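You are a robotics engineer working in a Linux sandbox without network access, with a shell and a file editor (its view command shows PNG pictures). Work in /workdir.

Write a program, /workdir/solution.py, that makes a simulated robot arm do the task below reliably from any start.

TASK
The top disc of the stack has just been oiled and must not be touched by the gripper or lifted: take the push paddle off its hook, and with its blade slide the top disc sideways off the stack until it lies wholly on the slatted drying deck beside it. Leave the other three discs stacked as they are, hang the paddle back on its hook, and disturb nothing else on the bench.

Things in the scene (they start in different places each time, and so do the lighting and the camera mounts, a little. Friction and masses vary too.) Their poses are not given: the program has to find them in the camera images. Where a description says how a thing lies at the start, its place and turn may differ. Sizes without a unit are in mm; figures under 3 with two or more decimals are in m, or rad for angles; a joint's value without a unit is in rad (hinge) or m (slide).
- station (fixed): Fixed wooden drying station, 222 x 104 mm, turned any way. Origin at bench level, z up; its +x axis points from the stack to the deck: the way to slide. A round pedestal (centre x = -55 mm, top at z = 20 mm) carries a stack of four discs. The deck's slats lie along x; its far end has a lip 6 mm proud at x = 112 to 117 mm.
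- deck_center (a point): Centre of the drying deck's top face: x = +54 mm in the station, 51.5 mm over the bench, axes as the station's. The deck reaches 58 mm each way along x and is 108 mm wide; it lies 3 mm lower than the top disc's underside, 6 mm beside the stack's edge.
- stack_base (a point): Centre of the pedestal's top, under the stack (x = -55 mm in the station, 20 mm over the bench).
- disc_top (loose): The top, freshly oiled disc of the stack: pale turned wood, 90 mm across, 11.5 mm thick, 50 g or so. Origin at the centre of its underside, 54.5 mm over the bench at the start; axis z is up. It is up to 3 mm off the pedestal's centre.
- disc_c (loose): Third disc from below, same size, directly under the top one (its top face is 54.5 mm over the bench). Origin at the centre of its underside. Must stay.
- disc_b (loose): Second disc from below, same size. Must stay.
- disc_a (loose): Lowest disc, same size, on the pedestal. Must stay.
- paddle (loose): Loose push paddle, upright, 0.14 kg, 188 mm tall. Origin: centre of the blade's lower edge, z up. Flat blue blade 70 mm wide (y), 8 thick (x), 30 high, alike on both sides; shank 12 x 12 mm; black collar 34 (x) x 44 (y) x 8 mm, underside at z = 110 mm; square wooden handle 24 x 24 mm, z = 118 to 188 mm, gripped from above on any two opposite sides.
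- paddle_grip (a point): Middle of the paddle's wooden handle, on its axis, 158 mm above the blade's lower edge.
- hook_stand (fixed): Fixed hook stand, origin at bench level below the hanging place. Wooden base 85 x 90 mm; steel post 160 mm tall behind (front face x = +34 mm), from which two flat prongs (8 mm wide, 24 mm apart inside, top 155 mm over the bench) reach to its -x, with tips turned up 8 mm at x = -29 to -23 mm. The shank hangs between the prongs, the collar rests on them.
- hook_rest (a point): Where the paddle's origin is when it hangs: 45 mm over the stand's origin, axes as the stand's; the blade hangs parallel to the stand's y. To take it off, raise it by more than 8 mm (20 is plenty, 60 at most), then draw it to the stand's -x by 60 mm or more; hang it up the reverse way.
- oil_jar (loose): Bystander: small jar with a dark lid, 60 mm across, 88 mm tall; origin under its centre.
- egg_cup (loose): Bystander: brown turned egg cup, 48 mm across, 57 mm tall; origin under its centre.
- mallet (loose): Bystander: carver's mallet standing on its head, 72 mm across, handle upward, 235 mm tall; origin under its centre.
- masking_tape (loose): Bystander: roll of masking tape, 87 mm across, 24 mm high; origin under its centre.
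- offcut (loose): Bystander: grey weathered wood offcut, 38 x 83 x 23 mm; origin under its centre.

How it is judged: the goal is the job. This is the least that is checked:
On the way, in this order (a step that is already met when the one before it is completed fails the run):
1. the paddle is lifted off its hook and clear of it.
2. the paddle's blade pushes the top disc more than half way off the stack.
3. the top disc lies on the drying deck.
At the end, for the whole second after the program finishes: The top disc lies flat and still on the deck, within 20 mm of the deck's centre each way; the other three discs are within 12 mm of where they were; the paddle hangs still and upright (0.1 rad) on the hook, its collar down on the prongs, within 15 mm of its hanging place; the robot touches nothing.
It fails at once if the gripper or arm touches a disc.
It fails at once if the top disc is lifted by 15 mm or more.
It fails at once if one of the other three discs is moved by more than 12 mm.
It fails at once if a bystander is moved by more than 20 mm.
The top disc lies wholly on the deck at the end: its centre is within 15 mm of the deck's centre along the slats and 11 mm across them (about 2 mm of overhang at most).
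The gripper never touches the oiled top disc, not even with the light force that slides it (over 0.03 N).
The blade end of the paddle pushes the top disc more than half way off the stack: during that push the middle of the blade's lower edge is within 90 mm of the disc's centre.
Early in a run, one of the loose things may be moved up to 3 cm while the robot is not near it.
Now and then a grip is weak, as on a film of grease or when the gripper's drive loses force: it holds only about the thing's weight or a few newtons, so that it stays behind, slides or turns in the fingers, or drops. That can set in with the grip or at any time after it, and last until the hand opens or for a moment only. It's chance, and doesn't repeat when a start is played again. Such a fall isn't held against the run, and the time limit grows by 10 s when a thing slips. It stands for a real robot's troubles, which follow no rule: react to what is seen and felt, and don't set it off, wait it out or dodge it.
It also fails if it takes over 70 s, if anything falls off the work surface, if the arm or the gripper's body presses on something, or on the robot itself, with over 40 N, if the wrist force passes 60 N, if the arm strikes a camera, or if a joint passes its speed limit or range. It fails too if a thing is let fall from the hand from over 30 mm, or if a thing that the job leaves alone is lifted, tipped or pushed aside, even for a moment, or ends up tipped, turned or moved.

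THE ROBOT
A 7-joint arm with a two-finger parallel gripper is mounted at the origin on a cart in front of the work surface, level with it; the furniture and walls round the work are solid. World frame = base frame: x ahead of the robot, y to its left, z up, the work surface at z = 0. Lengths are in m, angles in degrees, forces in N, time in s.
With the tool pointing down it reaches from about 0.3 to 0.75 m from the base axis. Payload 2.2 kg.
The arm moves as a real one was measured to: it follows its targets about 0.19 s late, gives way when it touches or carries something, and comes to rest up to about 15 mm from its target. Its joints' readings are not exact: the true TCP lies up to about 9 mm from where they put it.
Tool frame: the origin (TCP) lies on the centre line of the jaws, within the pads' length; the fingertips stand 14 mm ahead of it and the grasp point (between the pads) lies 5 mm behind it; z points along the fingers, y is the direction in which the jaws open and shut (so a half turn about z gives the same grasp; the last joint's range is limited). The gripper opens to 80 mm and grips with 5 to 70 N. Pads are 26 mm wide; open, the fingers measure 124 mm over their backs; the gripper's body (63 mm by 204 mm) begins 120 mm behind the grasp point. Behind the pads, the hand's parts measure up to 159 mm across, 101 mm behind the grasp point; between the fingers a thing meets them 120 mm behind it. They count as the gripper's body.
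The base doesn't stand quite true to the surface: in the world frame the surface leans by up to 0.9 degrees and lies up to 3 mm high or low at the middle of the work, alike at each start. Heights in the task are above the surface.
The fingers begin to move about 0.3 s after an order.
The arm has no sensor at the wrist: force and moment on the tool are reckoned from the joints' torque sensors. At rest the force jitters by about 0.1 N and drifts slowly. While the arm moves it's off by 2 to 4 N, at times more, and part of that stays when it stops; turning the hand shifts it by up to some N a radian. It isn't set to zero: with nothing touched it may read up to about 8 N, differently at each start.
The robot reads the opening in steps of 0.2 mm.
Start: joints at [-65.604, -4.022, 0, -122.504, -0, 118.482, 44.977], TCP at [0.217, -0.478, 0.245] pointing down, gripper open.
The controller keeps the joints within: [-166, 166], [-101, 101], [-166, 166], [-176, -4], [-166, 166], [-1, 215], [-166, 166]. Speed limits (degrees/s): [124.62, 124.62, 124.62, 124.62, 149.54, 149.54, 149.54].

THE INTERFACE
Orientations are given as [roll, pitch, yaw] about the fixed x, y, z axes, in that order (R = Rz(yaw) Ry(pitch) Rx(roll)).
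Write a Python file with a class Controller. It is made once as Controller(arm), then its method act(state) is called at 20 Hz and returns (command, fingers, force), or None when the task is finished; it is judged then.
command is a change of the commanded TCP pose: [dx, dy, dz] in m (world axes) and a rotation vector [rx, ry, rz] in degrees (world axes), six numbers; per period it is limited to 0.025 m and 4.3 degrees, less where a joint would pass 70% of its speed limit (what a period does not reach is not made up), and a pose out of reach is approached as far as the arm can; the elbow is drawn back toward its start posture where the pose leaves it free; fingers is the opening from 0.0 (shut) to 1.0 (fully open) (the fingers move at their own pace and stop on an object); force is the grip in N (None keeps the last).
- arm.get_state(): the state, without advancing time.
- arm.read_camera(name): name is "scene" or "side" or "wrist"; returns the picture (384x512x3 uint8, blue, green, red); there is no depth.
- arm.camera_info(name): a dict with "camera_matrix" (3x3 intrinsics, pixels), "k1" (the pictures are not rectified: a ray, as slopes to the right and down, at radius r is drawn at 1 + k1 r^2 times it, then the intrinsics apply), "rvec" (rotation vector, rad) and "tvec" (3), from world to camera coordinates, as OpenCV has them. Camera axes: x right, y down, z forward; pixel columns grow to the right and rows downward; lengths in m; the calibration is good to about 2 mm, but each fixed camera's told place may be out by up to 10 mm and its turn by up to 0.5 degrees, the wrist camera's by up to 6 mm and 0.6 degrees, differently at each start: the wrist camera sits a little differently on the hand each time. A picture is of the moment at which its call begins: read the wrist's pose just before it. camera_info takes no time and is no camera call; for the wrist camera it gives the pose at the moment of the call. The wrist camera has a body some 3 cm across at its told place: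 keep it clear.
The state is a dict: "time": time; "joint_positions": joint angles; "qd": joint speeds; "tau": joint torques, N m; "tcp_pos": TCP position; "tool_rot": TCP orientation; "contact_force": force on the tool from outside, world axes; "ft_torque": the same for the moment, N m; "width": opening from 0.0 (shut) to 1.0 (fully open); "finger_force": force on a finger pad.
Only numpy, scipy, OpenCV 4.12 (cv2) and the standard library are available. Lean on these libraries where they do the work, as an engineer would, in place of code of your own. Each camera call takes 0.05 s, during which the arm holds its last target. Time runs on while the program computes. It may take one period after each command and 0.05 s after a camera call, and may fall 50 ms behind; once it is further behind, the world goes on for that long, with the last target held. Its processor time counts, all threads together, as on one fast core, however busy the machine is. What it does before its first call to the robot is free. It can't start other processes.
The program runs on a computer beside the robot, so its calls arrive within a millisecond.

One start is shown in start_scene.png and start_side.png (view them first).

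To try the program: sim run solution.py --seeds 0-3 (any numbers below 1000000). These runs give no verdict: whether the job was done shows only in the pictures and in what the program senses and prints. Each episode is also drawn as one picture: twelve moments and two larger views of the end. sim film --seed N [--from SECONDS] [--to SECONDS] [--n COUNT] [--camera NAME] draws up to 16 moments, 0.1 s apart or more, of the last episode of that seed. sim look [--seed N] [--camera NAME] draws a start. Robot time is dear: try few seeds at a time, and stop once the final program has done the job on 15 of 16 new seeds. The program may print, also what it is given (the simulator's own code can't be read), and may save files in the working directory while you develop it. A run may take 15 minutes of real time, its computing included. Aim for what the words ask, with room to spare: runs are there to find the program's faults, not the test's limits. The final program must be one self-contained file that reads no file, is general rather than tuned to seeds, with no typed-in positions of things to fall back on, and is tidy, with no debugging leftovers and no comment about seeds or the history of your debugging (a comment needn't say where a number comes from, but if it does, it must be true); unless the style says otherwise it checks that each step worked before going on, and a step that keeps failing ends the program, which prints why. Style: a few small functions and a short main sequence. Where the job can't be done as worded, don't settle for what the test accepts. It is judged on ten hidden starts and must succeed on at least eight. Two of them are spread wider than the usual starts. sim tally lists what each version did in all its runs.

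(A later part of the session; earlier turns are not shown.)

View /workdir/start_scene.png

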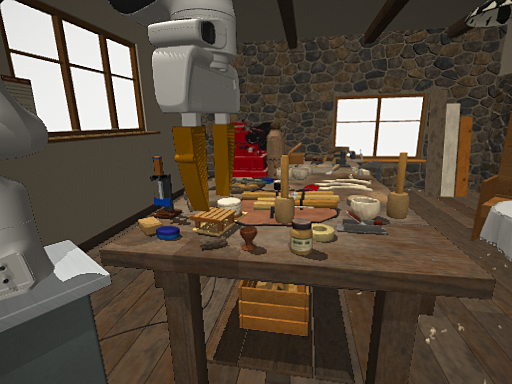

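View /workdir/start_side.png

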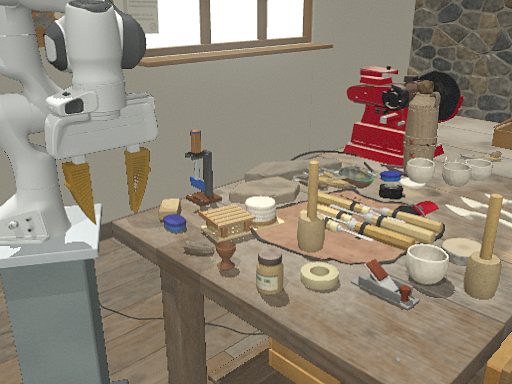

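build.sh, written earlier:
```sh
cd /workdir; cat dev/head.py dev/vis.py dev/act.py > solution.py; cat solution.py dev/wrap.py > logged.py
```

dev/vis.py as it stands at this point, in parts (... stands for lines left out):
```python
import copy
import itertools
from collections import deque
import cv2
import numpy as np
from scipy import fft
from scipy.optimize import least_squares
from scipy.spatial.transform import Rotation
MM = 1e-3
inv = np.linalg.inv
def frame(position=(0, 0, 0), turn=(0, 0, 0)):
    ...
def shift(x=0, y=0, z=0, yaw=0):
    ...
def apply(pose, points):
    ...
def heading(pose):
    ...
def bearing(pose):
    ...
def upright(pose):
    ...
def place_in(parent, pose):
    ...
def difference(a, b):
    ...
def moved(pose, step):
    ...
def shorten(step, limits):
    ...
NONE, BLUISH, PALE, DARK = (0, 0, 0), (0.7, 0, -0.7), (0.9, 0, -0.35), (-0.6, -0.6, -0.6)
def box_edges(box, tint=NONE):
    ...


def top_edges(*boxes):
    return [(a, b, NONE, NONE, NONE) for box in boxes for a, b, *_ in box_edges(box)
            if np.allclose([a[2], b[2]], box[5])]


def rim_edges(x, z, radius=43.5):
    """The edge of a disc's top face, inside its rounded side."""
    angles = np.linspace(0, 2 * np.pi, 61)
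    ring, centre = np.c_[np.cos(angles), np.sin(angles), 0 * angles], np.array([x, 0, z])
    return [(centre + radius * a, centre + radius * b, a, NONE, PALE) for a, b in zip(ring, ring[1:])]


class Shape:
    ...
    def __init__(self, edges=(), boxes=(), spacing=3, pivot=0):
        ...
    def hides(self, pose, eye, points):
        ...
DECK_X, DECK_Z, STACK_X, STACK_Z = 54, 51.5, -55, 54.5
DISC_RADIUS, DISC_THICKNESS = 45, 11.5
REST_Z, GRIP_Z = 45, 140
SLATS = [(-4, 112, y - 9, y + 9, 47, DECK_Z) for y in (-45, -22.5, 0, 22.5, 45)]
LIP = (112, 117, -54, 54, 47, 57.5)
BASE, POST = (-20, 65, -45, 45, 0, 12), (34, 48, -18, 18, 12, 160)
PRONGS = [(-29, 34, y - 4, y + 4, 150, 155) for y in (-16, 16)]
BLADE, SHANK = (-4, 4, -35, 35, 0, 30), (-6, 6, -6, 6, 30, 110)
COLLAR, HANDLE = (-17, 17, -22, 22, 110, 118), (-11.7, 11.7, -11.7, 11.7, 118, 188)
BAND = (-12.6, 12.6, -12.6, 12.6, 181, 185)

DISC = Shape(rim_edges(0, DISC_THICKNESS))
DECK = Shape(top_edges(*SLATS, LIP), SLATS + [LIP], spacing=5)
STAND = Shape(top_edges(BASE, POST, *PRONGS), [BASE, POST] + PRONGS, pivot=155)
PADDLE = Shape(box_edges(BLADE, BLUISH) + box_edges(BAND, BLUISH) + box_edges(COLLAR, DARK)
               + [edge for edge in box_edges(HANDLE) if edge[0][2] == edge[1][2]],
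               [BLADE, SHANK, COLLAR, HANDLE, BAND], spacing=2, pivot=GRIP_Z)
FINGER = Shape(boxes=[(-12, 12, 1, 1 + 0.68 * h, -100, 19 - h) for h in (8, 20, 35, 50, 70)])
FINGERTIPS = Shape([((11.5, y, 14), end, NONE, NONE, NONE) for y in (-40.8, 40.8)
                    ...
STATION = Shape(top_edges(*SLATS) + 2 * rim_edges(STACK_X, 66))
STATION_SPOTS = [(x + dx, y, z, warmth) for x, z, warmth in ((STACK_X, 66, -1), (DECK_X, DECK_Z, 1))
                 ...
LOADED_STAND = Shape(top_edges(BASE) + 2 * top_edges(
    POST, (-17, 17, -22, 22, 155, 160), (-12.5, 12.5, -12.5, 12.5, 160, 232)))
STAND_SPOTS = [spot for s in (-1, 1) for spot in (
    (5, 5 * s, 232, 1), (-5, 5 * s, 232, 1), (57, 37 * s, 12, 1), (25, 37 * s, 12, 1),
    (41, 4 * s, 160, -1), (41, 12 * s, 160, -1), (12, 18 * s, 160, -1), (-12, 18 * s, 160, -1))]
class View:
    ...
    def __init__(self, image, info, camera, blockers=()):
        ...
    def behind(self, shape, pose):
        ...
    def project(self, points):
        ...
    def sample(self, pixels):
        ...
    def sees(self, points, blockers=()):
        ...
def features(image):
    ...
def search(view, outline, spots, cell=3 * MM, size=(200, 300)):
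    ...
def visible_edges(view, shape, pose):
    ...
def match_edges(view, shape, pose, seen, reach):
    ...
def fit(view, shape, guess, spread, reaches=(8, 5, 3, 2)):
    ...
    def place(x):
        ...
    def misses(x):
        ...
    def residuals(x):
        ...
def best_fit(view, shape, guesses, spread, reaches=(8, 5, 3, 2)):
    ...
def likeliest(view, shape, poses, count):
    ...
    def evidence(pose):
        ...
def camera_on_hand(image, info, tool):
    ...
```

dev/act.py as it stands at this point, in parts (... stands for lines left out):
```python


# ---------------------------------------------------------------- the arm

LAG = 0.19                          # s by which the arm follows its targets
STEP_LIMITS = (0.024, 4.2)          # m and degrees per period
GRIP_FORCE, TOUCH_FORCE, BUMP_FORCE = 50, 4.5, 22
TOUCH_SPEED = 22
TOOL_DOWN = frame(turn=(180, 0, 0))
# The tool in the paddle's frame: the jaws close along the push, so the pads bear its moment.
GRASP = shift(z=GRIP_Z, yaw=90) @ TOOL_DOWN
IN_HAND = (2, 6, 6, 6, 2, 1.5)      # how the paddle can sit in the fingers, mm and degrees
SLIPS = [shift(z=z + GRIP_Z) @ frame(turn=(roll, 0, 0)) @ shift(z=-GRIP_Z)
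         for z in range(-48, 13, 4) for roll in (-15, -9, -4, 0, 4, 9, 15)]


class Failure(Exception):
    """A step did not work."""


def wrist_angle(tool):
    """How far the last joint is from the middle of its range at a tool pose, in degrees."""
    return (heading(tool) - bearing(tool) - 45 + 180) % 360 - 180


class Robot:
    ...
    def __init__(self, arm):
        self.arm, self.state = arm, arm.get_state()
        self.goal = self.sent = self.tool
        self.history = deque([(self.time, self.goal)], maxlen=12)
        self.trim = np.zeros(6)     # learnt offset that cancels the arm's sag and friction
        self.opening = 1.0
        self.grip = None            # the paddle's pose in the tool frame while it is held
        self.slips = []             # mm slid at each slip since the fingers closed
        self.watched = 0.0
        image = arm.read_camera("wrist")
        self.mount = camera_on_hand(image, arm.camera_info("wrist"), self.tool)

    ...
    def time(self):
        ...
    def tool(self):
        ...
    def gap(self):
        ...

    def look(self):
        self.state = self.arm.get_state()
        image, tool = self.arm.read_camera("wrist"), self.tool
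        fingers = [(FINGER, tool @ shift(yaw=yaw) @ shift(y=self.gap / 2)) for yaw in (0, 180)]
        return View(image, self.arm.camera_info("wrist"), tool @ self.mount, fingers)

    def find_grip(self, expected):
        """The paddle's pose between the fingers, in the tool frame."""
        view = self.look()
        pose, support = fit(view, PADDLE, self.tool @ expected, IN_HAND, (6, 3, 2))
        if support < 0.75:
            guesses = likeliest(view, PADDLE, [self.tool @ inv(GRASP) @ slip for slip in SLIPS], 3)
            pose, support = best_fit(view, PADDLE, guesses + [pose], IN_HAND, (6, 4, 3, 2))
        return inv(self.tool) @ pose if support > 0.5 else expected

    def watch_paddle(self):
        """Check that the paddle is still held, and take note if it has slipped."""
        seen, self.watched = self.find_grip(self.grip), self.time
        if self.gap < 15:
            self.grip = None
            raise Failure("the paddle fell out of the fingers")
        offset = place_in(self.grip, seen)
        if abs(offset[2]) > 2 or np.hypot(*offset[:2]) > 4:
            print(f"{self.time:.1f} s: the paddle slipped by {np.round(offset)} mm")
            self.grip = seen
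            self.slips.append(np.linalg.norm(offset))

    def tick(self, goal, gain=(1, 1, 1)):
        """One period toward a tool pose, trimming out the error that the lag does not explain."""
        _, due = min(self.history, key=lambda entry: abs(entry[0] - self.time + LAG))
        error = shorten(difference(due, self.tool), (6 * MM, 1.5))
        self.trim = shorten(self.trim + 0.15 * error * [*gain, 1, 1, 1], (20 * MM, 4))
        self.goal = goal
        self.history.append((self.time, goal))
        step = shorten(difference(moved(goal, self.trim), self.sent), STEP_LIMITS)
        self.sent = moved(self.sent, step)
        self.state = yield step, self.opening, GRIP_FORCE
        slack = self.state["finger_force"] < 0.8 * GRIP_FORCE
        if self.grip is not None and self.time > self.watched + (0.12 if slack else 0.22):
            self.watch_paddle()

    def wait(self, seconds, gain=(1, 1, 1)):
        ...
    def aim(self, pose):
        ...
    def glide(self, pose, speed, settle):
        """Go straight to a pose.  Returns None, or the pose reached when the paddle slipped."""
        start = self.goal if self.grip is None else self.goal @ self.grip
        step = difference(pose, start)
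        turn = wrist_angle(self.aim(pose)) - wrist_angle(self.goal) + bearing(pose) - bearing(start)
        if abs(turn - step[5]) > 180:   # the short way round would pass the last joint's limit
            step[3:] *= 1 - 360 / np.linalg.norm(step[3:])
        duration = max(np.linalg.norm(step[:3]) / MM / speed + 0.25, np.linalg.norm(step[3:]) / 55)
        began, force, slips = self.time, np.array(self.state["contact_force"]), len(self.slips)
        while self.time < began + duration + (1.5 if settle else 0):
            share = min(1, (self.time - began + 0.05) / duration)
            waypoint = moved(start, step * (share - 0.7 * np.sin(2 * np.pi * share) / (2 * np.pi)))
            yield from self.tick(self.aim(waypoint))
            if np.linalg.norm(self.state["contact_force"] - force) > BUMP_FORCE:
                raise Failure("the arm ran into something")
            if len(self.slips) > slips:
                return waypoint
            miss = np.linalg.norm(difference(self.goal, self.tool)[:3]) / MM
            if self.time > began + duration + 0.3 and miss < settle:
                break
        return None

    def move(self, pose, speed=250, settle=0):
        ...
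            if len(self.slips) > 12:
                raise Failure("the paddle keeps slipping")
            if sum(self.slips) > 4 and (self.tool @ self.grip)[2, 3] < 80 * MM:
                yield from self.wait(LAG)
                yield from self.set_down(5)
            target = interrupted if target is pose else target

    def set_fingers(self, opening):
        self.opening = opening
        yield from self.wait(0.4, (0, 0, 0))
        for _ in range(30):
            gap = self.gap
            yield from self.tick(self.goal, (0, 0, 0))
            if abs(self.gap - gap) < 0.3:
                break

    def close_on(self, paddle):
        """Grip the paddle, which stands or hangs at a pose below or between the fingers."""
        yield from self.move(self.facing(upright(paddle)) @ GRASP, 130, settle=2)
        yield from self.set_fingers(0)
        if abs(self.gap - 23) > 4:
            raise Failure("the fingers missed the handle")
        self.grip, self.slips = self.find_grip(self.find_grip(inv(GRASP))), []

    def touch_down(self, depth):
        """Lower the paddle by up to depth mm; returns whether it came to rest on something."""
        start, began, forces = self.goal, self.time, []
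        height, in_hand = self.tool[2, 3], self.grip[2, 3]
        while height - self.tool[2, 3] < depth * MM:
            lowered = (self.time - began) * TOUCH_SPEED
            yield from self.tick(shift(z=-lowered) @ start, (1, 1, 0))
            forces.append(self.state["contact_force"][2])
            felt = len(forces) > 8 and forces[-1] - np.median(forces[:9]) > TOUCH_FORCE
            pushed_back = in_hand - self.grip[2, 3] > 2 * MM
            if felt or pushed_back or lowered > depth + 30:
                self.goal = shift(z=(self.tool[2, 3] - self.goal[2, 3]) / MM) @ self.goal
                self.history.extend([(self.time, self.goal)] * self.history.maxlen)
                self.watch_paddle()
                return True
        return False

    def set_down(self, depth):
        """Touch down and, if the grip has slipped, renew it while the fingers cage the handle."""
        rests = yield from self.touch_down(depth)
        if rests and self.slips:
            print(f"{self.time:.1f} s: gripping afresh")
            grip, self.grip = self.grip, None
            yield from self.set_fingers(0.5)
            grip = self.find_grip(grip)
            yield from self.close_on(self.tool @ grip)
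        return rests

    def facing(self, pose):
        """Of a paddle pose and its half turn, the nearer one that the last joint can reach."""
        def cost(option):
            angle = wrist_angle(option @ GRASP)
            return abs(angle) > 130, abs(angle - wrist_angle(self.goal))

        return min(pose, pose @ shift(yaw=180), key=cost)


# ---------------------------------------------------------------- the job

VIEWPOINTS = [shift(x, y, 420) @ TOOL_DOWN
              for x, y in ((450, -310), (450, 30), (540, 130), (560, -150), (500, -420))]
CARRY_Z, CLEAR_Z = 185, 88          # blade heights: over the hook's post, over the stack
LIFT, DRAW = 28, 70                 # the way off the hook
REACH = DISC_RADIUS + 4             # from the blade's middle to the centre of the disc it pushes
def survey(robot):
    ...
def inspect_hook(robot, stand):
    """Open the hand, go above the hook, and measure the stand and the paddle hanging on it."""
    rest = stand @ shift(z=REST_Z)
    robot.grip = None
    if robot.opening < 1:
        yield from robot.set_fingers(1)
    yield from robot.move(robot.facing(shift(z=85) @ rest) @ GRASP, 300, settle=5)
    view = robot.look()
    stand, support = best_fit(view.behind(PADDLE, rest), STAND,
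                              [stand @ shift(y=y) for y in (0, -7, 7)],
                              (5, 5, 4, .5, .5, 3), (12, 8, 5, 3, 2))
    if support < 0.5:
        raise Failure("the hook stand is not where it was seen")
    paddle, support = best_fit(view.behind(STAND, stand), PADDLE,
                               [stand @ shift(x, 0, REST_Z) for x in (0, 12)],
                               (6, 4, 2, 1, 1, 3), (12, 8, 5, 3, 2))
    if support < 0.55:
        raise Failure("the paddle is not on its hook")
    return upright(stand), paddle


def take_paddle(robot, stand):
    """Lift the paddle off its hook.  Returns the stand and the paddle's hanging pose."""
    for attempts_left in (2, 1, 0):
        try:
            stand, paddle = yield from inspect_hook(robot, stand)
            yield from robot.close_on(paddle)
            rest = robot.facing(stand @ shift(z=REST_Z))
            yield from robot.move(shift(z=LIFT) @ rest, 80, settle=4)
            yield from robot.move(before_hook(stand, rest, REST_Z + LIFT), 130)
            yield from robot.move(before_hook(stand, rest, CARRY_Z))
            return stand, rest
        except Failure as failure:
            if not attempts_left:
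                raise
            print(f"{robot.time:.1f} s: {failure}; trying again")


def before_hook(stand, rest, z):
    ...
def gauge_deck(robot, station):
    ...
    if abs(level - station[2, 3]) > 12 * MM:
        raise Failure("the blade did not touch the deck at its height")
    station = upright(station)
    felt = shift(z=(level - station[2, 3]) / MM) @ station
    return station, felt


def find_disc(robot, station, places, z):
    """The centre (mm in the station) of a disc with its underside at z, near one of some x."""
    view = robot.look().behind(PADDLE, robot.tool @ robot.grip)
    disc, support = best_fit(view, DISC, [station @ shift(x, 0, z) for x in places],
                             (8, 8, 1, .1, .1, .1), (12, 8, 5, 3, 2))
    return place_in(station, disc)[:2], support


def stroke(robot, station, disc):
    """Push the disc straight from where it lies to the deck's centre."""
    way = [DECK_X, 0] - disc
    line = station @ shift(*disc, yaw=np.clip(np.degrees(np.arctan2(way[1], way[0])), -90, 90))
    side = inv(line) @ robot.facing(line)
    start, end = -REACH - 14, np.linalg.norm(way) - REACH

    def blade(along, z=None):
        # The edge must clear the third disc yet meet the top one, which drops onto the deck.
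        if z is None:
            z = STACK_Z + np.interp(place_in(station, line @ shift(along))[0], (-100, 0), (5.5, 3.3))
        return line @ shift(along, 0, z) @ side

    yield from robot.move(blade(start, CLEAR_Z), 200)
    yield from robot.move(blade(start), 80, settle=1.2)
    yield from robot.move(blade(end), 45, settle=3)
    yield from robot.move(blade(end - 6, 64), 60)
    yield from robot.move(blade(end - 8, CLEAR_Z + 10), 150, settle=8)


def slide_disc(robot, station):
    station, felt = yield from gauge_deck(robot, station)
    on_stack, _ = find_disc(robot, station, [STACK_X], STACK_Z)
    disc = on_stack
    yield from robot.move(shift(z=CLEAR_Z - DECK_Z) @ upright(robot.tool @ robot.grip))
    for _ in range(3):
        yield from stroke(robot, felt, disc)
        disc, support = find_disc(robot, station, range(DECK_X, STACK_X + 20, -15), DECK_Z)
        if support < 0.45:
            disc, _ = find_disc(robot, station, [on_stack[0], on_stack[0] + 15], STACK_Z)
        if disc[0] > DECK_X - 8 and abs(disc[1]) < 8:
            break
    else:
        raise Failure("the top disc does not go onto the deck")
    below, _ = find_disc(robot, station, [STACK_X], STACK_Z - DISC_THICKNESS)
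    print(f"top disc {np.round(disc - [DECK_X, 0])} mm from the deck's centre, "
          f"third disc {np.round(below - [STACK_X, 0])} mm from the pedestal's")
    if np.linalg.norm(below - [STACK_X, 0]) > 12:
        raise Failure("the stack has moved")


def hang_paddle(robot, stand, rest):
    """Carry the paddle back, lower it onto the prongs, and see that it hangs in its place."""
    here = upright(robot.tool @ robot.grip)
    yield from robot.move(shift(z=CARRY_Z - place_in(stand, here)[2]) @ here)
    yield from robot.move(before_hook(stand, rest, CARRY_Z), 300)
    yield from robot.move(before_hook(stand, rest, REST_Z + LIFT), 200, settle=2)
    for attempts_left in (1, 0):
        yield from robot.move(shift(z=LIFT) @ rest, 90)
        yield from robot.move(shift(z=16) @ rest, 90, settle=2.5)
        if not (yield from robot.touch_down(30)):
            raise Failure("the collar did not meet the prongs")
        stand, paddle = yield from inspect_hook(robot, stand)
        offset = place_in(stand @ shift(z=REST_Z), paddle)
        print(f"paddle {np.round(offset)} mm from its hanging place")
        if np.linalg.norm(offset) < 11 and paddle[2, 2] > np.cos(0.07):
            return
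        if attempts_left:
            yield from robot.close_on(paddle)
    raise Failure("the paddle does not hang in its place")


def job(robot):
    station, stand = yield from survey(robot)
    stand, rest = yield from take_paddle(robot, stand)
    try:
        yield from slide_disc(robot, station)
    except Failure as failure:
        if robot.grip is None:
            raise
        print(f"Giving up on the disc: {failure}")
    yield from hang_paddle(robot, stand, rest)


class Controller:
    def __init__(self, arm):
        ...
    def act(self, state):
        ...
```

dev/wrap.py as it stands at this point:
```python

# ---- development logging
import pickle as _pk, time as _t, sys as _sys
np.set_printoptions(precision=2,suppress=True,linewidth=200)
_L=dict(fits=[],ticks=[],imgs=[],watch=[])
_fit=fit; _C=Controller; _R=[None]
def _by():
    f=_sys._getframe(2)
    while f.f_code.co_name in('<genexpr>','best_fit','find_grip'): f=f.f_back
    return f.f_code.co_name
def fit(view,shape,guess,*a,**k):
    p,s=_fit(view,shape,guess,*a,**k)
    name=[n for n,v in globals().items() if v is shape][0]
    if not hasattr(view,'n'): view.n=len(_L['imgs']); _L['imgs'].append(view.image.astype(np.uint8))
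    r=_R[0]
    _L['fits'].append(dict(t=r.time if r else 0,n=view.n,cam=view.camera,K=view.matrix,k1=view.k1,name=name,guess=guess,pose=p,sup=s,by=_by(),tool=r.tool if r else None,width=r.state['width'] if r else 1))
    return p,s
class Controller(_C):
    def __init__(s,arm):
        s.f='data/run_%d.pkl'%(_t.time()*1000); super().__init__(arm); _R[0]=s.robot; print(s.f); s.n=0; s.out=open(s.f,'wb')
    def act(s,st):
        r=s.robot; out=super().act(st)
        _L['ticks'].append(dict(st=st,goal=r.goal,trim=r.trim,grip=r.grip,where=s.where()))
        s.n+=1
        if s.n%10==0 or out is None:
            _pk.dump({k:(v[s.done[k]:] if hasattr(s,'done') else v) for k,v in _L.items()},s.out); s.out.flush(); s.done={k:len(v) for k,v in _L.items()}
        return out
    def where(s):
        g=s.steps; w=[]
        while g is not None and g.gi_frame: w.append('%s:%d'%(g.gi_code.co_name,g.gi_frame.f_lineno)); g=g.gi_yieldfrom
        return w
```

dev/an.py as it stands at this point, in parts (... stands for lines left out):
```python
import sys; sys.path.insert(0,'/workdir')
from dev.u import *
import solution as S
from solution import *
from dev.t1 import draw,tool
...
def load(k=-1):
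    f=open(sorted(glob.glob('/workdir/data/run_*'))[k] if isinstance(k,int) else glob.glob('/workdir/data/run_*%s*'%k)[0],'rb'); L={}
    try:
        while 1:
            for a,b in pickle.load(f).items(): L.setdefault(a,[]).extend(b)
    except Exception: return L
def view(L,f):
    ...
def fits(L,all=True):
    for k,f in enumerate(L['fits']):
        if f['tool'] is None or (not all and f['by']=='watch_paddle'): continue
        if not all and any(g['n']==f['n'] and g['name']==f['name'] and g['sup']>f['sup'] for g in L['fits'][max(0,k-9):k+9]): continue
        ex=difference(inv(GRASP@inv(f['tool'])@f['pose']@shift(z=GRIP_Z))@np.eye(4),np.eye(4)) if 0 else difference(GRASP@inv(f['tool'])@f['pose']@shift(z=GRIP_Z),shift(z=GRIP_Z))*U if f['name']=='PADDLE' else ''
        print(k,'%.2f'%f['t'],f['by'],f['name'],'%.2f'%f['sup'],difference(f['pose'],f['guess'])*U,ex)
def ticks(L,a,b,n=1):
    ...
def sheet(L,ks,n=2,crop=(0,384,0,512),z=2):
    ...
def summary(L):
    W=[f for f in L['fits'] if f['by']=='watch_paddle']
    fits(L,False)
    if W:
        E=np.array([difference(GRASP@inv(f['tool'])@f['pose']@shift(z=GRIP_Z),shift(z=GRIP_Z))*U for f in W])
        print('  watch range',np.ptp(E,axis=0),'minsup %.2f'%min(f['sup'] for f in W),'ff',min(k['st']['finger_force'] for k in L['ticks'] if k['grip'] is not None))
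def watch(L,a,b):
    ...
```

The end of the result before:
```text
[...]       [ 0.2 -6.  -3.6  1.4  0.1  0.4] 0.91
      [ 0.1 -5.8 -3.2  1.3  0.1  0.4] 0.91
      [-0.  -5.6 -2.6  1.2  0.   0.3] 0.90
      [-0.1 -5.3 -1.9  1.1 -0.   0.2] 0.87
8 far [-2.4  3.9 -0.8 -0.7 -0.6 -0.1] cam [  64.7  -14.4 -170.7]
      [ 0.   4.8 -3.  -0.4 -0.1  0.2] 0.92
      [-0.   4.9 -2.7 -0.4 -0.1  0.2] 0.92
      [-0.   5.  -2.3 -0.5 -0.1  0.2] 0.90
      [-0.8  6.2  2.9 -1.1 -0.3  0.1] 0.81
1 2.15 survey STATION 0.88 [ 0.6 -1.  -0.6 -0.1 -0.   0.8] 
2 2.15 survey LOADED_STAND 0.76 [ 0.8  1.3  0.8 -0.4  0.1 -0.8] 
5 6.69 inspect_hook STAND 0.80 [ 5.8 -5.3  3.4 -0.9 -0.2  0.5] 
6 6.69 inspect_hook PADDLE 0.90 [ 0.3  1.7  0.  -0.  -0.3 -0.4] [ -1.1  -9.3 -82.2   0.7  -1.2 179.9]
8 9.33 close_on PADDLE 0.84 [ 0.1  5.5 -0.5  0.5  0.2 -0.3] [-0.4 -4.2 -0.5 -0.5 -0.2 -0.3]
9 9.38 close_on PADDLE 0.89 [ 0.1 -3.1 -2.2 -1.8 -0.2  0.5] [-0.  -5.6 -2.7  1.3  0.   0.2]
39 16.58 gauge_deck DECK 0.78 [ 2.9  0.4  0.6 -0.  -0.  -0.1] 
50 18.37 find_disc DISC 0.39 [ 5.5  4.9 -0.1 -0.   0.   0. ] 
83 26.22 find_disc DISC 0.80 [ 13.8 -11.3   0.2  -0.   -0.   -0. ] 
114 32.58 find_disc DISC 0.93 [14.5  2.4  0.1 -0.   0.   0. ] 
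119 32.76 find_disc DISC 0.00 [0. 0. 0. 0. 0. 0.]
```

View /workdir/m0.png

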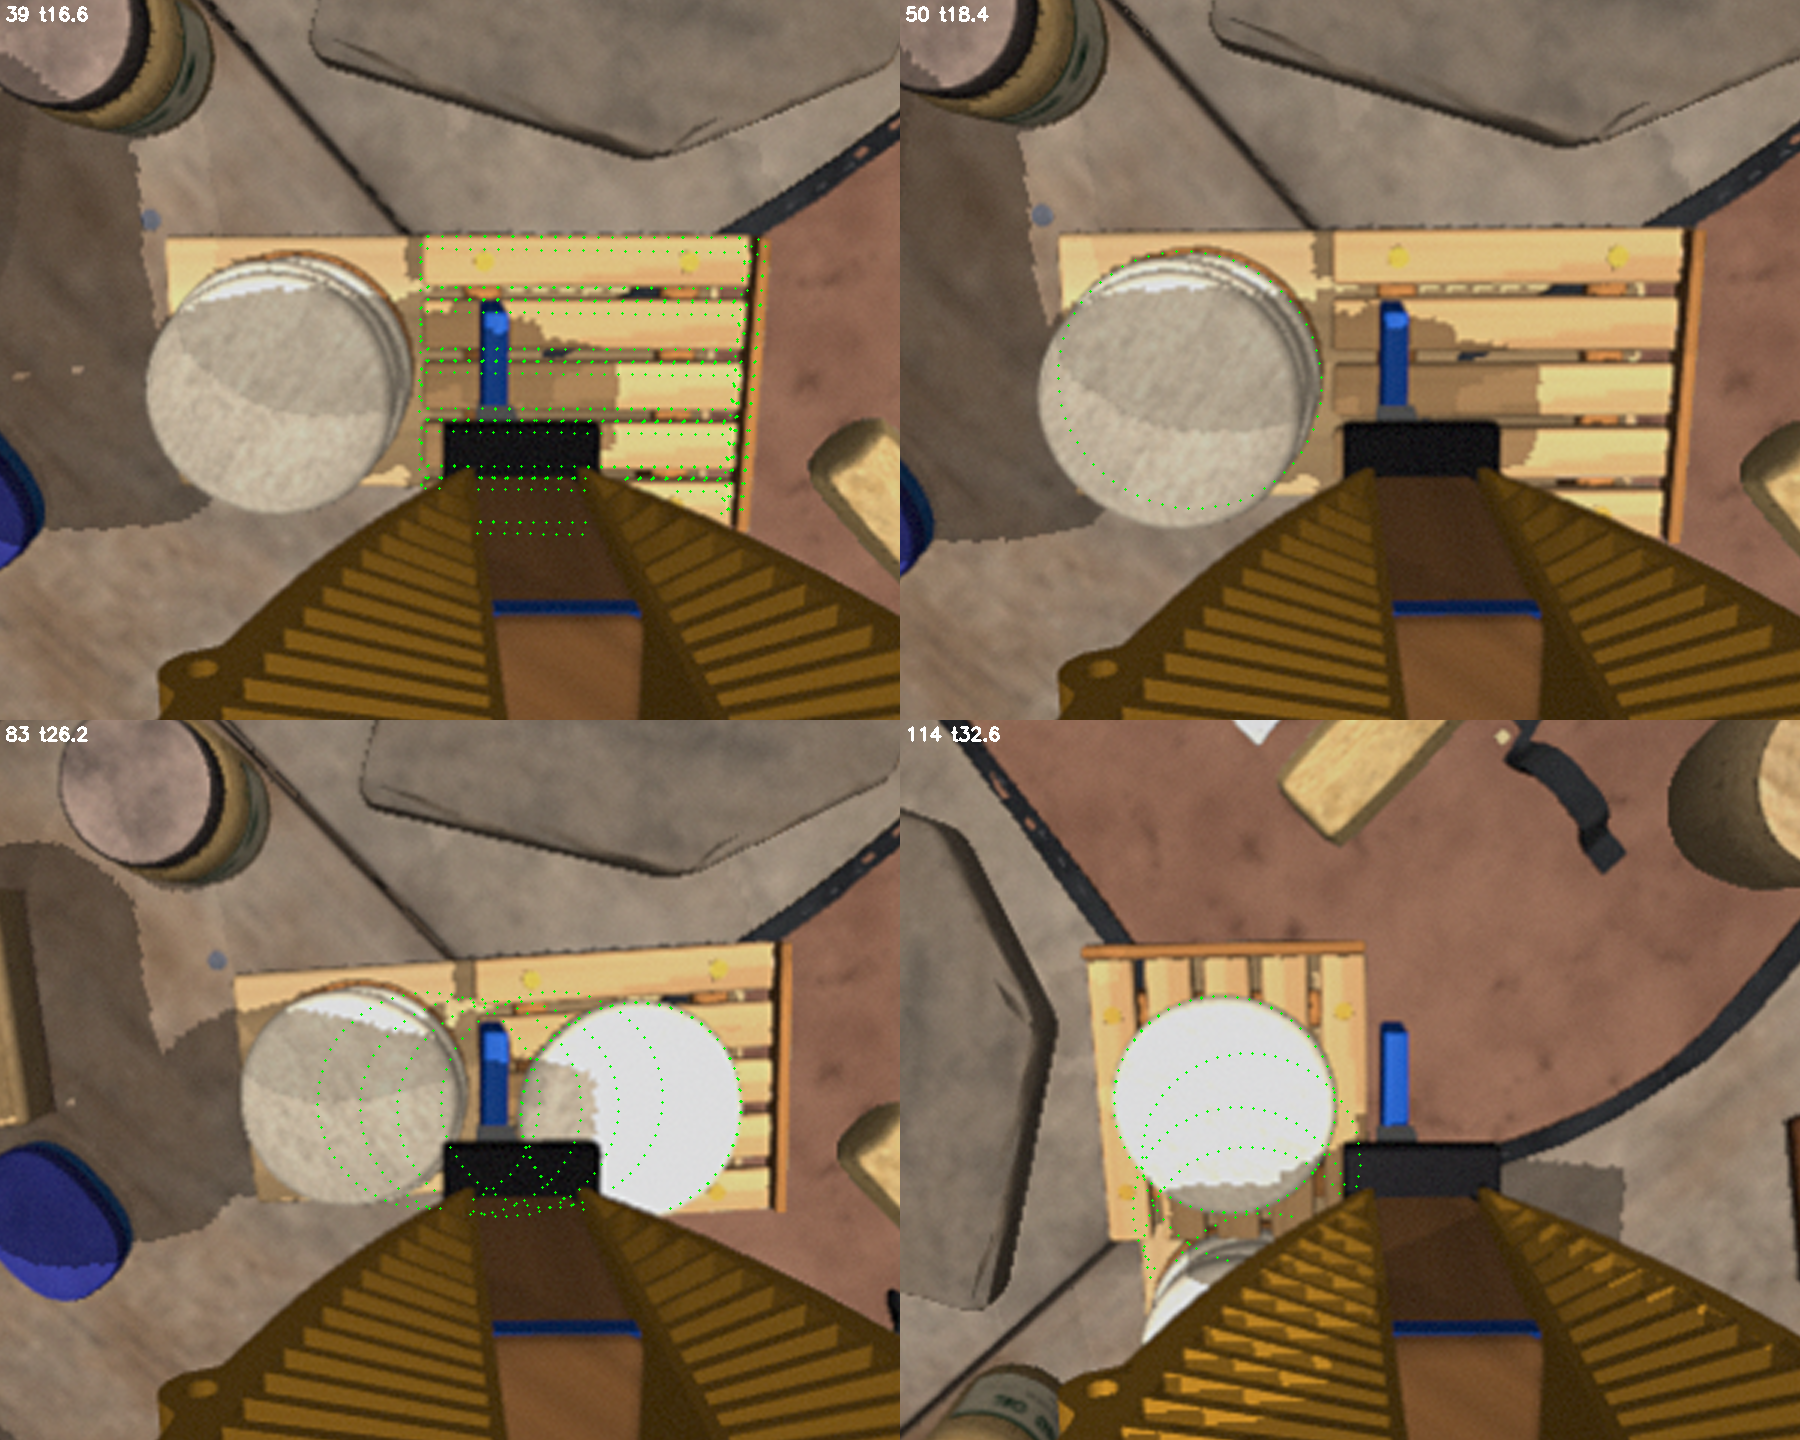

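```bash
cd /workdir; python3 - <<'E'
def rep(s,a,b):
    assert a in s,a
    return s.replace(a,b)
def between(s,a,b,new):
    i=s.index(a); j=s.index(b,i); return s[:i]+new+s[j:]
s=open('dev/vis.py').read()
s=rep(s,"def rim_edges(x, z, radius=43.5):","def rim_edges(x, z, face=NONE, radius=43.5):")
s=rep(s,"a, NONE, PALE)","a, face, PALE)")
s=rep(s,"DECK = Shape","STACKED_DISC = Shape(rim_edges(0, DISC_THICKNESS, face=(0, 0, 1)))  # its far side only\nDECK = Shape")
open('dev/vis.py','w').write(s)
s=open('dev/act.py').read()
s=between(s,"IN_HAND = ","\n\nclass Failure",'''# How freely the paddle is fitted (mm, degrees): as first gripped, and as it slides and turns.
GRIPPED, SLIPPING = (2, 3, 3, 2, 1, 1.5), (0.5, 0.03, 6, 6, 0.5, 0.5)
SLIPS = [shift(z=z + GRIP_Z) @ frame(turn=(roll, 0, 0)) @ shift(z=-GRIP_Z)
         for z in range(-45, 19, 3) for roll in (-9, -4, 0, 4, 9)]
''')
s=between(s,"    def find_grip","        if self.gap < 15",'''    def track_paddle(self):
        """The held paddle's pose in the tool frame, searched for widely if it has jumped."""
        view = self.look()
        expected = self.tool @ self.grip
        pose, support = fit(view, PADDLE, expected, SLIPPING, (6, 3, 2))
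        if support < self.support - 0.15:
            guesses = likeliest(view, PADDLE, [expected @ slip for slip in SLIPS], 2)
            pose, support = best_fit(view, PADDLE, guesses + [pose], SLIPPING, (6, 4, 2))
        self.support = support
        return inv(self.tool) @ pose if support > 0.55 else self.grip

    def watch_paddle(self):
        """Check that the paddle is still held, and take note if it has slipped."""
''')
s=rep(s,'''        offset = place_in(self.grip, seen)''','''        seen, self.watched = self.track_paddle(), self.time
        offset = place_in(self.grip, seen)''')
s=rep(s,"        self.watched = 0.0\n","        self.watched, self.support = 0.0, 1.0   # when and how well it was last seen\n")
s=rep(s,"_, due = min(self.history, key=lambda entry: abs(entry[0] - self.time + LAG))","due = next((pose for time, pose in reversed(self.history) if time < self.time - LAG),\n                   self.history[0][1])")
s=between(s,"        began, force, slips","    def set_fingers",'''        force, slips = np.array(self.state["contact_force"]), len(self.slips)
        clock, last = 0, self.time - PERIOD
        while clock < duration + (1.5 if settle else 0):
            clock, last = clock + min(self.time - last, 2 * PERIOD), self.time
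            share = min(1, clock / duration)
            waypoint = moved(start, step * (share - 0.7 * np.sin(2 * np.pi * share) / (2 * np.pi)))
            yield from self.tick(self.aim(waypoint))
            if np.linalg.norm(self.state["contact_force"] - force) > BUMP_FORCE:
                raise Failure("the arm ran into something")
            if len(self.slips) > slips:
                return waypoint
            miss = np.linalg.norm(difference(self.goal, self.tool)[:3]) / MM
            if clock > duration + 0.3 and miss < settle:
                break
        return None

    def move(self, pose, speed=250, settle=0):
        """Take the held paddle, or else the tool, to a pose, within settle mm if that is given.

        After a slip the paddle is put back on its path before the move goes on.  If it has
        slid far and is low, it may have landed on something, where it can be gripped afresh."""
        legs = [(pose, speed, settle)]
        while legs:
            left_at = yield from self.glide(*legs[-1])
            if left_at is None:
                legs.pop()
                continue
            if len(self.slips) > 15:
                raise Failure("the paddle keeps slipping")
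            if sum(self.slips) > 4 and (self.tool @ self.grip)[2, 3] < 75 * MM:
                yield from self.wait(2 * LAG)
                yield from self.set_down(7)
            if len(legs) == 1:
                legs.append((left_at, 80, 3))

''')
s=rep(s,"LAG = 0.19                          # s by which the arm follows its targets","PERIOD, LAG = 0.05, 0.19            # s per command, and by which the arm follows late")
s=rep(s,"50, 4.5, 22","50, 5, 22")
s=between(s,"    def close_on","    def facing",'''    def close_on(self, paddle):
        """Grip the paddle, which stands or hangs at a pose below or between the fingers."""
        paddle = self.facing(paddle)
        yield from self.move(paddle @ GRASP, 130, settle=2)
        yield from self.set_fingers(0)
        if abs(self.gap - 23) > 4:
            raise Failure("the fingers missed the handle")
        view = self.look()
        guesses = [self.tool @ inv(GRASP) @ shift(0, y, z) for y in (-3, 3) for z in (-7, -1)]
        paddle, self.support = best_fit(view, PADDLE, guesses, GRIPPED, (8, 5, 3, 2))
        if self.support < 0.6:
            raise Failure("the paddle is not seen between the fingers")
        self.grip, self.slips = inv(self.tool) @ paddle, []

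    def touch_down(self, depth):
        """Lower the paddle by up to depth mm; returns whether it came to rest on something.

        It has if the arm stalls against a force, or if the handle slides up in the fingers."""
        start, grip, heights, forces = self.goal, self.grip, [], []
        lowered, felt, pushed_up = 0, False, False
        while not (felt or pushed_up) and lowered < depth + 35:
            lowered += TOUCH_SPEED * PERIOD
            yield from self.tick(shift(z=-lowered) @ start, (1, 1, 0))
            heights.append(self.tool[2, 3] / MM)
            forces.append(self.state["contact_force"][2])
            if len(forces) > 8:
                stalled = heights[-4] - heights[-1] < 1
                felt = stalled and forces[-1] - np.median(forces[:9]) > TOUCH_FORCE
            pushed_up = place_in(grip, self.grip)[2] > 3
            if heights[0] - heights[-1] > depth:
                break
        self.goal = shift(z=place_in(upright(self.goal), self.tool)[2]) @ self.goal
        self.history.extend([(self.time, self.goal)] * self.history.maxlen)
        self.watch_paddle()
        return felt or place_in(grip, self.grip)[2] > 3

    def set_down(self, depth):
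        """Touch down and, if the grip has slipped, renew it while the fingers cage the handle."""
        rests = yield from self.touch_down(depth)
        if rests and self.slips:
            print(f"{self.time:.1f} s: gripping afresh")
            paddle, self.grip = upright(self.tool @ self.grip), None
            yield from self.set_fingers(0.5)
            yield from self.close_on(paddle)
        return rests

''')
s=rep(s,"TOUCH_SPEED = 22","TOUCH_SPEED = 26")
s=rep(s,"    return upright(stand), paddle","    return stand, paddle")
s=rep(s,"    yield from robot.move(robot.facing(shift(z=85) @ rest) @ GRASP","    yield from robot.move(robot.facing(shift(z=85) @ rest) @ GRASP")
s=rep(s,"            if not attempts_left:\n                raise","            if not attempts_left or robot.grip is not None:\n                raise")
s=between(s,"def find_disc","def stroke",'''def find_disc(robot, station, shape, places, z):
    """The centre (mm in the station) of a disc with its underside at z, near one of some x."""
    view = robot.look().behind(PADDLE, robot.tool @ robot.grip)
    disc, support = best_fit(view, shape, [station @ shift(x, 0, z) for x in places],
                             (5, 5, 1, .1, .1, .1), (9, 6, 3, 2))
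    return place_in(station, disc)[:2] if support > 0.45 else None


''')
s=between(s,"def slide_disc","def hang_paddle",'''def slide_disc(robot, station):
    """Push until the top disc is seen near the deck's centre."""
    station, felt = yield from gauge_deck(robot, station)
    yield from robot.move(shift(z=CLEAR_Z - DECK_Z) @ upright(robot.tool @ robot.grip), settle=10)
    disc = np.array([STACK_X, 0])
    for _ in range(3):
        yield from stroke(robot, felt, disc)
        seen = find_disc(robot, station, DISC, range(DECK_X, STACK_X + 20, -12), DECK_Z)
        if seen is None:
            print(f"{robot.time:.1f} s: the top disc is not on the deck")
            continue
        disc = seen
        print(f"top disc {np.round(disc - [DECK_X, 0])} mm from the deck's centre")
        if disc[0] > DECK_X - 9 and abs(disc[1]) < 8:
            return station
    raise Failure("the top disc does not go onto the deck")


def check_stack(robot, station):
    disc = find_disc(robot, station, STACKED_DISC, [STACK_X], STACK_Z - DISC_THICKNESS)
    if disc is None:
        print("the rest of the stack could not be checked")
    else:
        print(f"third disc {np.round(disc - [STACK_X, 0])} mm from the pedestal's centre")


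''')
s=rep(s,"        yield from slide_disc(robot, station)\n","        station = yield from slide_disc(robot, station)\n        check_stack(robot, station)\n")
s=rep(s,"shift(z=CLEAR_Z - DECK_Z) @ upright(robot.tool @ robot.grip), settle=10)","shift(z=CLEAR_Z - DECK_Z) @ upright(robot.tool @ robot.grip))")
open('dev/act.py','w').write(s)
s=open('dev/wrap.py').read()
s=s.replace("'find_grip'","'track_paddle'")
s=rep(s,"; s.out=open(s.f,'wb')","; import os; os.makedirs(s.f)")
s=rep(s,"s.out); s.out.flush();","open(s.f+'/%05d'%s.n,'wb'));")
s=rep(s,"view.n=len(_L['imgs']); _L['imgs'].append(view.image.astype(np.uint8))","view.n=_img(view.image)")
s=rep(s,"def _by():","_last=[None]\ndef _img(im):\n    if _last[0] is not im: _L['imgs'].append(im.astype(np.uint8)); _last[0]=im\n    return len(_L['imgs'])-1\ndef _by():")
open('dev/wrap.py','w').write(s)
s=open('dev/an.py').read()
s=between(s,"    f=open(sorted","def view",'''    import os
    p=sorted(glob.glob('/workdir/data/run_*'))[k] if isinstance(k,int) else glob.glob('/workdir/data/run_*%s*'%k)[0]; L={}
    for q in sorted(glob.glob(p+'/*')) if os.path.isdir(p) else [p]:
        f=open(q,'rb')
        try:
            while 1:
                for a,b in pickle.load(f).items(): L.setdefault(a,[]).extend(b)
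        except Exception: pass
    return L
''')
open('dev/an.py','w').write(s)
E
sh dev/build.sh; cat > dev/t4.py <<'E'
from dev.an import *
import time
for r in range(9):
    L=load(r); F=L['fits']; f=[f for f in F if f['name']=='PADDLE' and f['by'] in('take_paddle','close_on')][0]
    D=lambda p,f:difference(GRASP@inv(f['tool'])@p@shift(z=GRIP_Z),shift(z=GRIP_Z))*U
    p,s=best_fit(view(L,f),PADDLE,[f['tool']@inv(GRASP)@shift(0,y,z) for y in(-3,3) for z in(-7,-1)],GRIPPED,(8,5,3,2)); g=inv(f['tool'])@p; E=[];seen=set()
    for w in F:
        if w['by']=='watch_paddle' and w['t'] not in seen and w['width']<.3 and w['t']<{5:18.2,6:15.4,8:15}.get(r,99):
            seen.add(w['t']); q,su=fit(view(L,w),PADDLE,w['tool']@g,SLIPPING,(6,3,2)); E.append(np.r_[place_in(g,inv(w['tool'])@q),su*100])
    E=np.array(E); print(r,D(p,f),'%.2f'%s,E.min(0),E.max(0))
    w=[w for w in F if w['by']=='watch_paddle'][3]; v=view(L,w); out=[]
    for dz,ro in((4,0),(8,2),(14,-3),(25,5),(38,0),(-8,0),(3,8),(3,-12)):
        e=w['tool']@g@shift(z=dz+GRIP_Z)@frame(turn=(ro,0,0))@shift(z=-GRIP_Z); t=time.time()
        q,su=fit(v,PADDLE,e,SLIPPING,(6,3,2)); s0=su
        if su<s-.15: q,su=best_fit(v,PADDLE,likeliest(v,PADDLE,[e@x for x in SLIPS],2)+[q],SLIPPING,(6,4,2))
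        out.append('%s %.2f>%.2f'%(place_in(g,inv(w['tool'])@q)[1:],s0,su))
    print('     ',*out,'%.2f'%(time.time()-t))
for r in range(9):
    L=load(r)
    for f in L['fits']:
        if f['name']=='DISC' and abs(f['guess'][2,3]-[g for g in L['fits'] if g['name']=='DISC'][0]['guess'][2,3]+.0115)<.001:
            p,s=fit(view(L,f).behind(PADDLE,f['tool']@inv(GRASP)),STACKED_DISC,f['guess'],(5,5,1,.1,.1,.1),(9,6,3,2)); print(r,place_in(f['guess'],p),s)
E
OMP_NUM_THREADS=1 python3 -m dev.t4
```

```text
0 [-0.   1.1  0.9  1.1  0.2  1.2] 0.84 [-0.7 -0.2 -0.4 75.6] [ 0.1  0.5  0.1 92.3]
      [ 0.3 -0.1] 0.77>0.77 [0.5 0.3] 0.55>0.78 [-1.3 -0.9] 0.55>0.77 [-3.   2.1] 0.25>0.63 [ 0.4 -0.2] 0.28>0.77 [ 0.4 -0.2] 0.76>0.76 [0.5 0.6] 0.49>0.79 [-0.5 -1.4] 0.33>0.80 0.30
1 [ 0.  -3.5 -3.4  1.6 -0.4  0.4] 0.98 [-0.5 -0.9 -3.1 82.4] [ 0.   0.7  0.2 98.5]
      [-0.2  0.1] 0.97>0.97 [-0.2  0.7] 0.97>0.97 [-0.4 -2.2] 0.44>0.96 [-3.5  3.8] 0.32>0.76 [-0.2  0.1] 0.39>0.97 [-0.1  0. ] 0.97>0.97 [-0.2 -0. ] 0.52>0.97 [-0.2 -0.2] 0.32>0.97 0.29
2 [-0.2  3.5 -2.1 -0.2 -0.   0.1] 0.94 [-0.2 -1.8 -0.  82.1] [ 0.4 -0.   1.  97.1]
      [-0.1  0. ] 0.83>0.83 [-0.4  0.8] 0.78>0.77 [ 0. -2.] 0.35>0.81 [-1.8  4.7] 0.34>0.67 [-0. -0.] 0.36>0.84 [-0.1  0. ] 0.83>0.83 [-0.  -0.1] 0.36>0.82 [-0.6 12.9] 0.33>0.66 0.30
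3 [ 0.1  3.5 -1.7 -0.4  0.3 -0.3] 0.94 [-0.2 -0.2 -0.1 84.1] [ 0.   0.3  0.3 98.1]
      [ 0.3 -0.1] 0.85>0.85 [0.2 0.6] 0.74>0.86 [ 0.1 -2.2] 0.54>0.84 [0.5 6. ] 0.31>0.79 [ 0.3 -0.1] 0.36>0.85 [ 0.3 -0.2] 0.85>0.85 [ 0.2 -0.2] 0.63>0.86 [0.  0.8] 0.27>0.85 0.30
4 [-0.1  2.8 -3.4 -0.  -0.2  0.1] 0.94 [-0.5 -1.2 -0.7 76.4] [ 0.4  0.2  0.1 97.7]
      [-0.  -0.1] 0.90>0.90 [-0.4  0.7] 0.82>0.82 [-0.2 -2.1] 0.49>0.89 [-1.8  5.5] 0.34>0.72 [ 0.  -0.1] 0.37>0.90 [ 0.  -0.2] 0.89>0.89 [ 0.1 -0.3] 0.53>0.89 [-0.4 15.3] 0.40>0.69 0.31
5 [-0.  -1.9 -4.9  1.5 -0.5  0.3] 0.91 [-0.3 -0.6  0.  76.2] [ 0.1  0.   0.5 97.8]
      [-0.1  0.1] 0.84>0.84 [-0.1  0.4] 0.63>0.85 [-0.5 -1.5] 0.47>0.84 [-2.6  4.6] 0.38>0.79 [-0.1  0.1] 0.29>0.84 [ 0. -0.] 0.84>0.84 [-0.2 -0. ] 0.61>0.84 [-0.3 -0.2] 0.29>0.84 0.31
6 [-0.4 -4.9 -7.6  1.  -0.4  0.1] 0.85 [ 0.1 -2.1 -0.4 66.6] [ 0.5  3.7  0.9 81.8]
      [-1.9  0.7] 0.77>0.77 [-2.2  1.6] 0.54>0.77 [ 1.5 -1.3] 0.37>0.77 [-2.2  4.6] 0.30>0.72 [-0.8  0.3] 0.31>0.78 [-2.1  0.7] 0.75>0.75 [-2.1  1.7] 0.51>0.80 [-0.2 -1.2] 0.26>0.76 0.32
7 [ 0.2 -5.9 -3.6  1.4  0.1  0.4] 0.91 [-0.7 -0.8 -0.1 76.8] [ 0.2  0.1  0.4 97.3]
      [-0.5  0.3] 0.79>0.79 [ 4.  -1.5] 0.65>0.70 [-0.6 -1.5] 0.53>0.73 [5.  2.2] 0.43>0.70 [-0.3  0.2] 0.37>0.78 [-0.3  0.2] 0.74>0.78 [-0.1  1. ] 0.53>0.79 [-0.6 -0. ] 0.26>0.78 0.29
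8 [-0.1  5.  -2.2 -0.5 -0.1  0.2] 0.90 [-0.4 -0.6 -0.2 85.4] [ 0.  -0.   1.  96.7]
      [-0.2  0. ] 0.93>0.93 [-0.4  0.8] 0.92>0.92 [-0.6 -1.9] 0.60>0.84 [-2.   5.1] 0.38>0.80 [-0.2  0. ] 0.26>0.93 [-0.1 -0.1] 0.92>0.92 [-0.2  0.3] 0.63>0.94 [-0.3 -0.4] 0.45>0.92 0.31
0 [-0.2  1.4 -0. ] 0.8837618242338067
7 [0. 0. 0.] 0.0
8 [-0.9 -2.1  0.1] 0.7226564156568471
```

```bash
cd /workdir; cat > dev/ed.py <<'E'
def rep(s,a,b):
    assert a in s,a
    return s.replace(a,b)
def between(s,a,b,new):
    i=s.index(a); j=s.index(b,i); return s[:i]+new+s[j:]
E
python3 - <<'E'
from dev.ed import *
s=open('dev/act.py').read()
s=rep(s,'''        self.support = support
''','''        if np.linalg.norm(place_in(expected, pose)) > 8:
            pose, support = fit(view, PADDLE, pose, GRIPPED, (4, 3, 2))
        self.support = support
''')
s=rep(s,'''        paddle, self.support = best_fit(view, PADDLE, guesses, GRIPPED, (8, 5, 3, 2))
''','''        paddle, _ = best_fit(view, PADDLE, guesses, GRIPPED, (8, 5, 3, 2))
        paddle, self.support = fit(view, PADDLE, paddle, GRIPPED, (4, 3, 2))
''')
s=rep(s,"np.hypot(*offset[:2]) > 4","np.hypot(*offset[:2]) > 5")
s=rep(s,"shift(z=z + GRIP_Z) @ frame(turn=(roll, 0, 0)) @ shift(z=-GRIP_Z)","shift(z=GRIP_Z) @ frame(turn=(roll, 0, 0)) @ shift(z=z - GRIP_Z)")
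open('dev/act.py','w').write(s)
E
sh dev/build.sh; time sim run logged.py --seeds 6-9; python3 -c "
from dev.an import *
for k in range(-4,0): summary(load(k))"
```

```text
seed 6: ran (41.62 s, 1.47 s of it while the program computed)
  peaks (forces smoothed over 0.04 s; joint_speed as a share of its limit): {'wrist_N': 5.69, 'joint_speed': 0.48}
  printed:
    data/run_1799214887040.pkl
    top disc [ 1. -2.] mm from the deck's centre
    third disc [-2.  1.] mm from the pedestal's centre
    paddle [-0. -0.  0.] mm from its hanging place
seed 7: ran (35.78 s, 1.12 s of it while the program computed)
  peaks (forces smoothed over 0.04 s; joint_speed as a share of its limit): {'wrist_N': 5.16, 'joint_speed': 0.64}
  printed:
    data/run_1799214887095.pkl
    top disc [ 2. -0.] mm from the deck's centre
    third disc [-1. -1.] mm from the pedestal's centre
    paddle [0. 0. 1.] mm from its hanging place
seed 8: ran (40.98 s, 1.13 s of it while the program computed)
  peaks (forces smoothed over 0.04 s; joint_speed as a share of its limit): {'wrist_N': 4.44, 'joint_speed': 0.48}
  printed:
    data/run_1799214887191.pkl
    top disc [ 1. -2.] mm from the deck's centre
    third disc [-1. -1.] mm from the pedestal's centre
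    paddle [-2. -1. -1.] mm from its hanging place
seed 9: ran (39.71 s, 1.76 s of it while the program computed)
  peaks (forces smoothed over 0.04 s; joint_speed as a share of its limit): {'wrist_N': 5.68, 'joint_speed': 0.63}
  printed:
    data/run_1799214887041.pkl
    top disc [2. 0.] mm from the deck's centre
    third disc [-2.  1.] mm from the pedestal's centre
    paddle [-1. -3. -0.] mm from its hanging place
seed 6 drawn, picture: /workdir/pics/film_24_6.png
seed 7 drawn, picture: /workdir/pics/film_24_7.png
seed 8 drawn, picture: /workdir/pics/film_24_8.png
seed 9 drawn, picture: /workdir/pics/film_24_9.png
4 run
1 2.15 survey STATION 0.88 [ 0.6 -1.  -0.6 -0.1 -0.   0.8] 
2 2.15 survey LOADED_STAND 0.76 [ 0.8  1.3  0.8 -0.4  0.1 -0.8] 
5 7.38 inspect_hook STAND 0.82 [ 5.8 -5.2  3.8 -1.  -0.2  0.6] 
6 7.38 inspect_hook PADDLE 0.90 [ 0.1  1.4 -0.2  0.1 -0.2 -0.2] [  -1.6   -9.4  -82.5   -0.9    1.3 -179.8]
8 10.11 close_on PADDLE 0.88 [ 0.  -1.4  2.8 -0.6 -0.1  0.1] [ 0.2 -3.  -4.2  0.6  0.1  0.1]
45 17.65 gauge_deck DECK 0.74 [ 2.  -4.5  0.8 -0.   0.  -0.1] 
87 27.37 find_disc DISC 0.91 [ 0.  -2.5  0.2 -0.  -0.   0. ] 
95 27.52 find_disc STACKED_DISC 0.65 [-1.5  1.1  0.  -0.  -0.  -0. ] 
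138 40.12 inspect_hook STAND 0.89 [ 0.1  0.   0.2 -0.1  0.  -0.2] 
141 40.12 inspect_hook PADDLE 0.95 [-0.3 -0.2  0.3  0.5 -0.3  0.7] [   0.2   -0.5  -89.    -0.7   -0.4 -179.5]
  watch range [0.2 0.  0.6 0.4 0.3 0.1] minsup 0.78 ff 49.99856475709748
1 2.15 survey STATION 0.94 [-0.3  1.2 -2.   0.   0.1  2. ] 
2 2.15 survey LOADED_STAND 0.39 [ 0.7 -1.6  1.4 -0.  -0.1 -0.3] 
3 3.86 survey LOADED_STAND 0.74 [-0.1 -3.   1.1 -0.2 -0.   5.4] 
4 5.05 survey STATION 0.98 [ 1.8  1.9  4.3 -0.1 -0.1  1. ] 
5 5.05 survey LOADED_STAND 0.76 [ 1.  -0.6  2.5 -0.4 -0.3  0.2] 
8 7.47 inspect_hook STAND 0.86 [ 4.  -6.2  1.6 -1.  -0.5  1.9] 
9 7.47 inspect_hook PADDLE 0.87 [-1.   1.7 -0.2  0.3  0.1  1.1] [  -2.6   -1.8  -84.7    0.8    0.8 -175.3]
11 10.76 close_on PADDLE 0.88 [ 1.3 -2.5  1.8 -1.  -0.6  0.4] [ 0.2 -3.  -5.3  1.1 -0.1  0.4]
44 16.98 gauge_deck DECK 0.86 [-3.3  2.  -1.3  0.  -0.   0.7] 
87 27.26 find_disc DISC 0.90 [-1.3  0.9 -0.2 -0.  -0.  -0. ] 
95 27.42 find_disc STACKED_DISC 0.91 [ 0.4 -2.2  0.  -0.   0.   0. ] 
133 38.22 inspect_hook STAND 0.88 [ 4.9 -6.  -0.2 -0.5 -0.1  0.4] 
134 38.22 inspect_hook PADDLE 0.86 [ 1.1 -3.2 -0.4  0.7  0.2 -0.5] [   0.     1.6  -90.6   -0.3   -0.3 -180. ]
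  watch range [0.4 0.  0.9 0.7 0.3 0.1] minsup 0.73 ff 49.99712718262799
1 2.15 survey STATION 0.94 [-1.2  2.4 -5.  -0.1 -0.   1. ] 
2 2.15 survey LOADED_STAND 0.88 [ 0.7 -0.7  4.2 -0.5  0.1 -1.3] 
5 7.22 inspect_hook STAND 0.88 [-0.2 -4.8 -1.2 -0.7  0.   0.3] 
6 7.22 inspect_hook PADDLE 0.93 [ 0.3 -1.   1.3 -0.5 -0.3  0.5] [ -4.5   4.1 -86.7  -0.9  -1.1   1. ]
9 10.03 close_on PADDLE 0.97 [ 2.9  3.6 -3.1  0.2 -0.2  0.2] [-0.1  1.  -4.1  0.3 -0.1  0.2]
35 15.07 gauge_deck DECK 0.82 [-0.4 -0.3  8.  -0.1  0.   0. ] 
75 24.44 find_disc DISC 0.94 [  5.5 -12.9   0.3  -0.    0.    0. ] 
82 24.60 find_disc STACKED_DISC 0.74 [-1.9  0.7  0.1 -0.   0.   0. ] 
114 34.30 inspect_hook STAND 0.94 [ 4.3  5.4  0.3 -0.1 -0.  -0.1] 
117 34.30 inspect_hook PADDLE 0.94 [-9.   7.4  0.4 -0.4 -0.2  0.5] [ -1.1   2.7 -88.6  -0.1  -0.7   0.9]
  watch range [0.2 0.  0.8 0.2 0.2 0.1] minsup 0.87 ff 49.99766189406728
1 2.15 survey STATION 0.99 [ 0.1  2.2 -3.3 -0.1  0.1 -0.1] 
2 2.15 survey LOADED_STAND 0.79 [-1.5  1.   3.8 -0.2  0.  -0.6] 
3 3.86 survey STATION 0.97 [ 0.7  1.   3.2  0.   0.  -0.4] 
6 7.53 inspect_hook STAND 0.84 [ 0.4 -2.6  4.  -0.8  0.4  1. ] 
7 7.53 inspect_hook PADDLE 0.95 [ 0.6  1.5 -0.7  0.1 -0.3  0.7] [   2.9   -7.5  -82.6   -0.8    2.2 -178.3]
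9 10.33 close_on PADDLE 0.90 [-1.4 -0.9  1.2 -0.4  0.6  0.4] [ 0.1 -3.1 -5.8  0.5 -0.4  0.4]
43 17.43 gauge_deck DECK 0.81 [-0.4  1.1  1.4  0.  -0.   0.1] 
84 27.22 find_disc DISC 0.80 [ 0.4  1.8 -0.2 -0.  -0.   0. ] 
92 27.36 find_disc STACKED_DISC 0.64 [ 1.1  0.3  0.  -0.   0.   0. ] 
133 39.51 inspect_hook STAND 0.86 [ 0.1 -0.2 -0.5 -0.1  0.1  0. ] 
136 39.51 inspect_hook PADDLE 0.82 [-2.2 -0.7 -0.6  0.1 -0.4 -0.5] [  2.7  -0.6 -90.6   0.8   0.1 179.5]
  watch range [0.2 0.  0.5 0.4 0.3 0.1] minsup 0.77 ff 49.99532484816882

real	2m46.355s
user	0m0.024s
sys	0m0.015s
```

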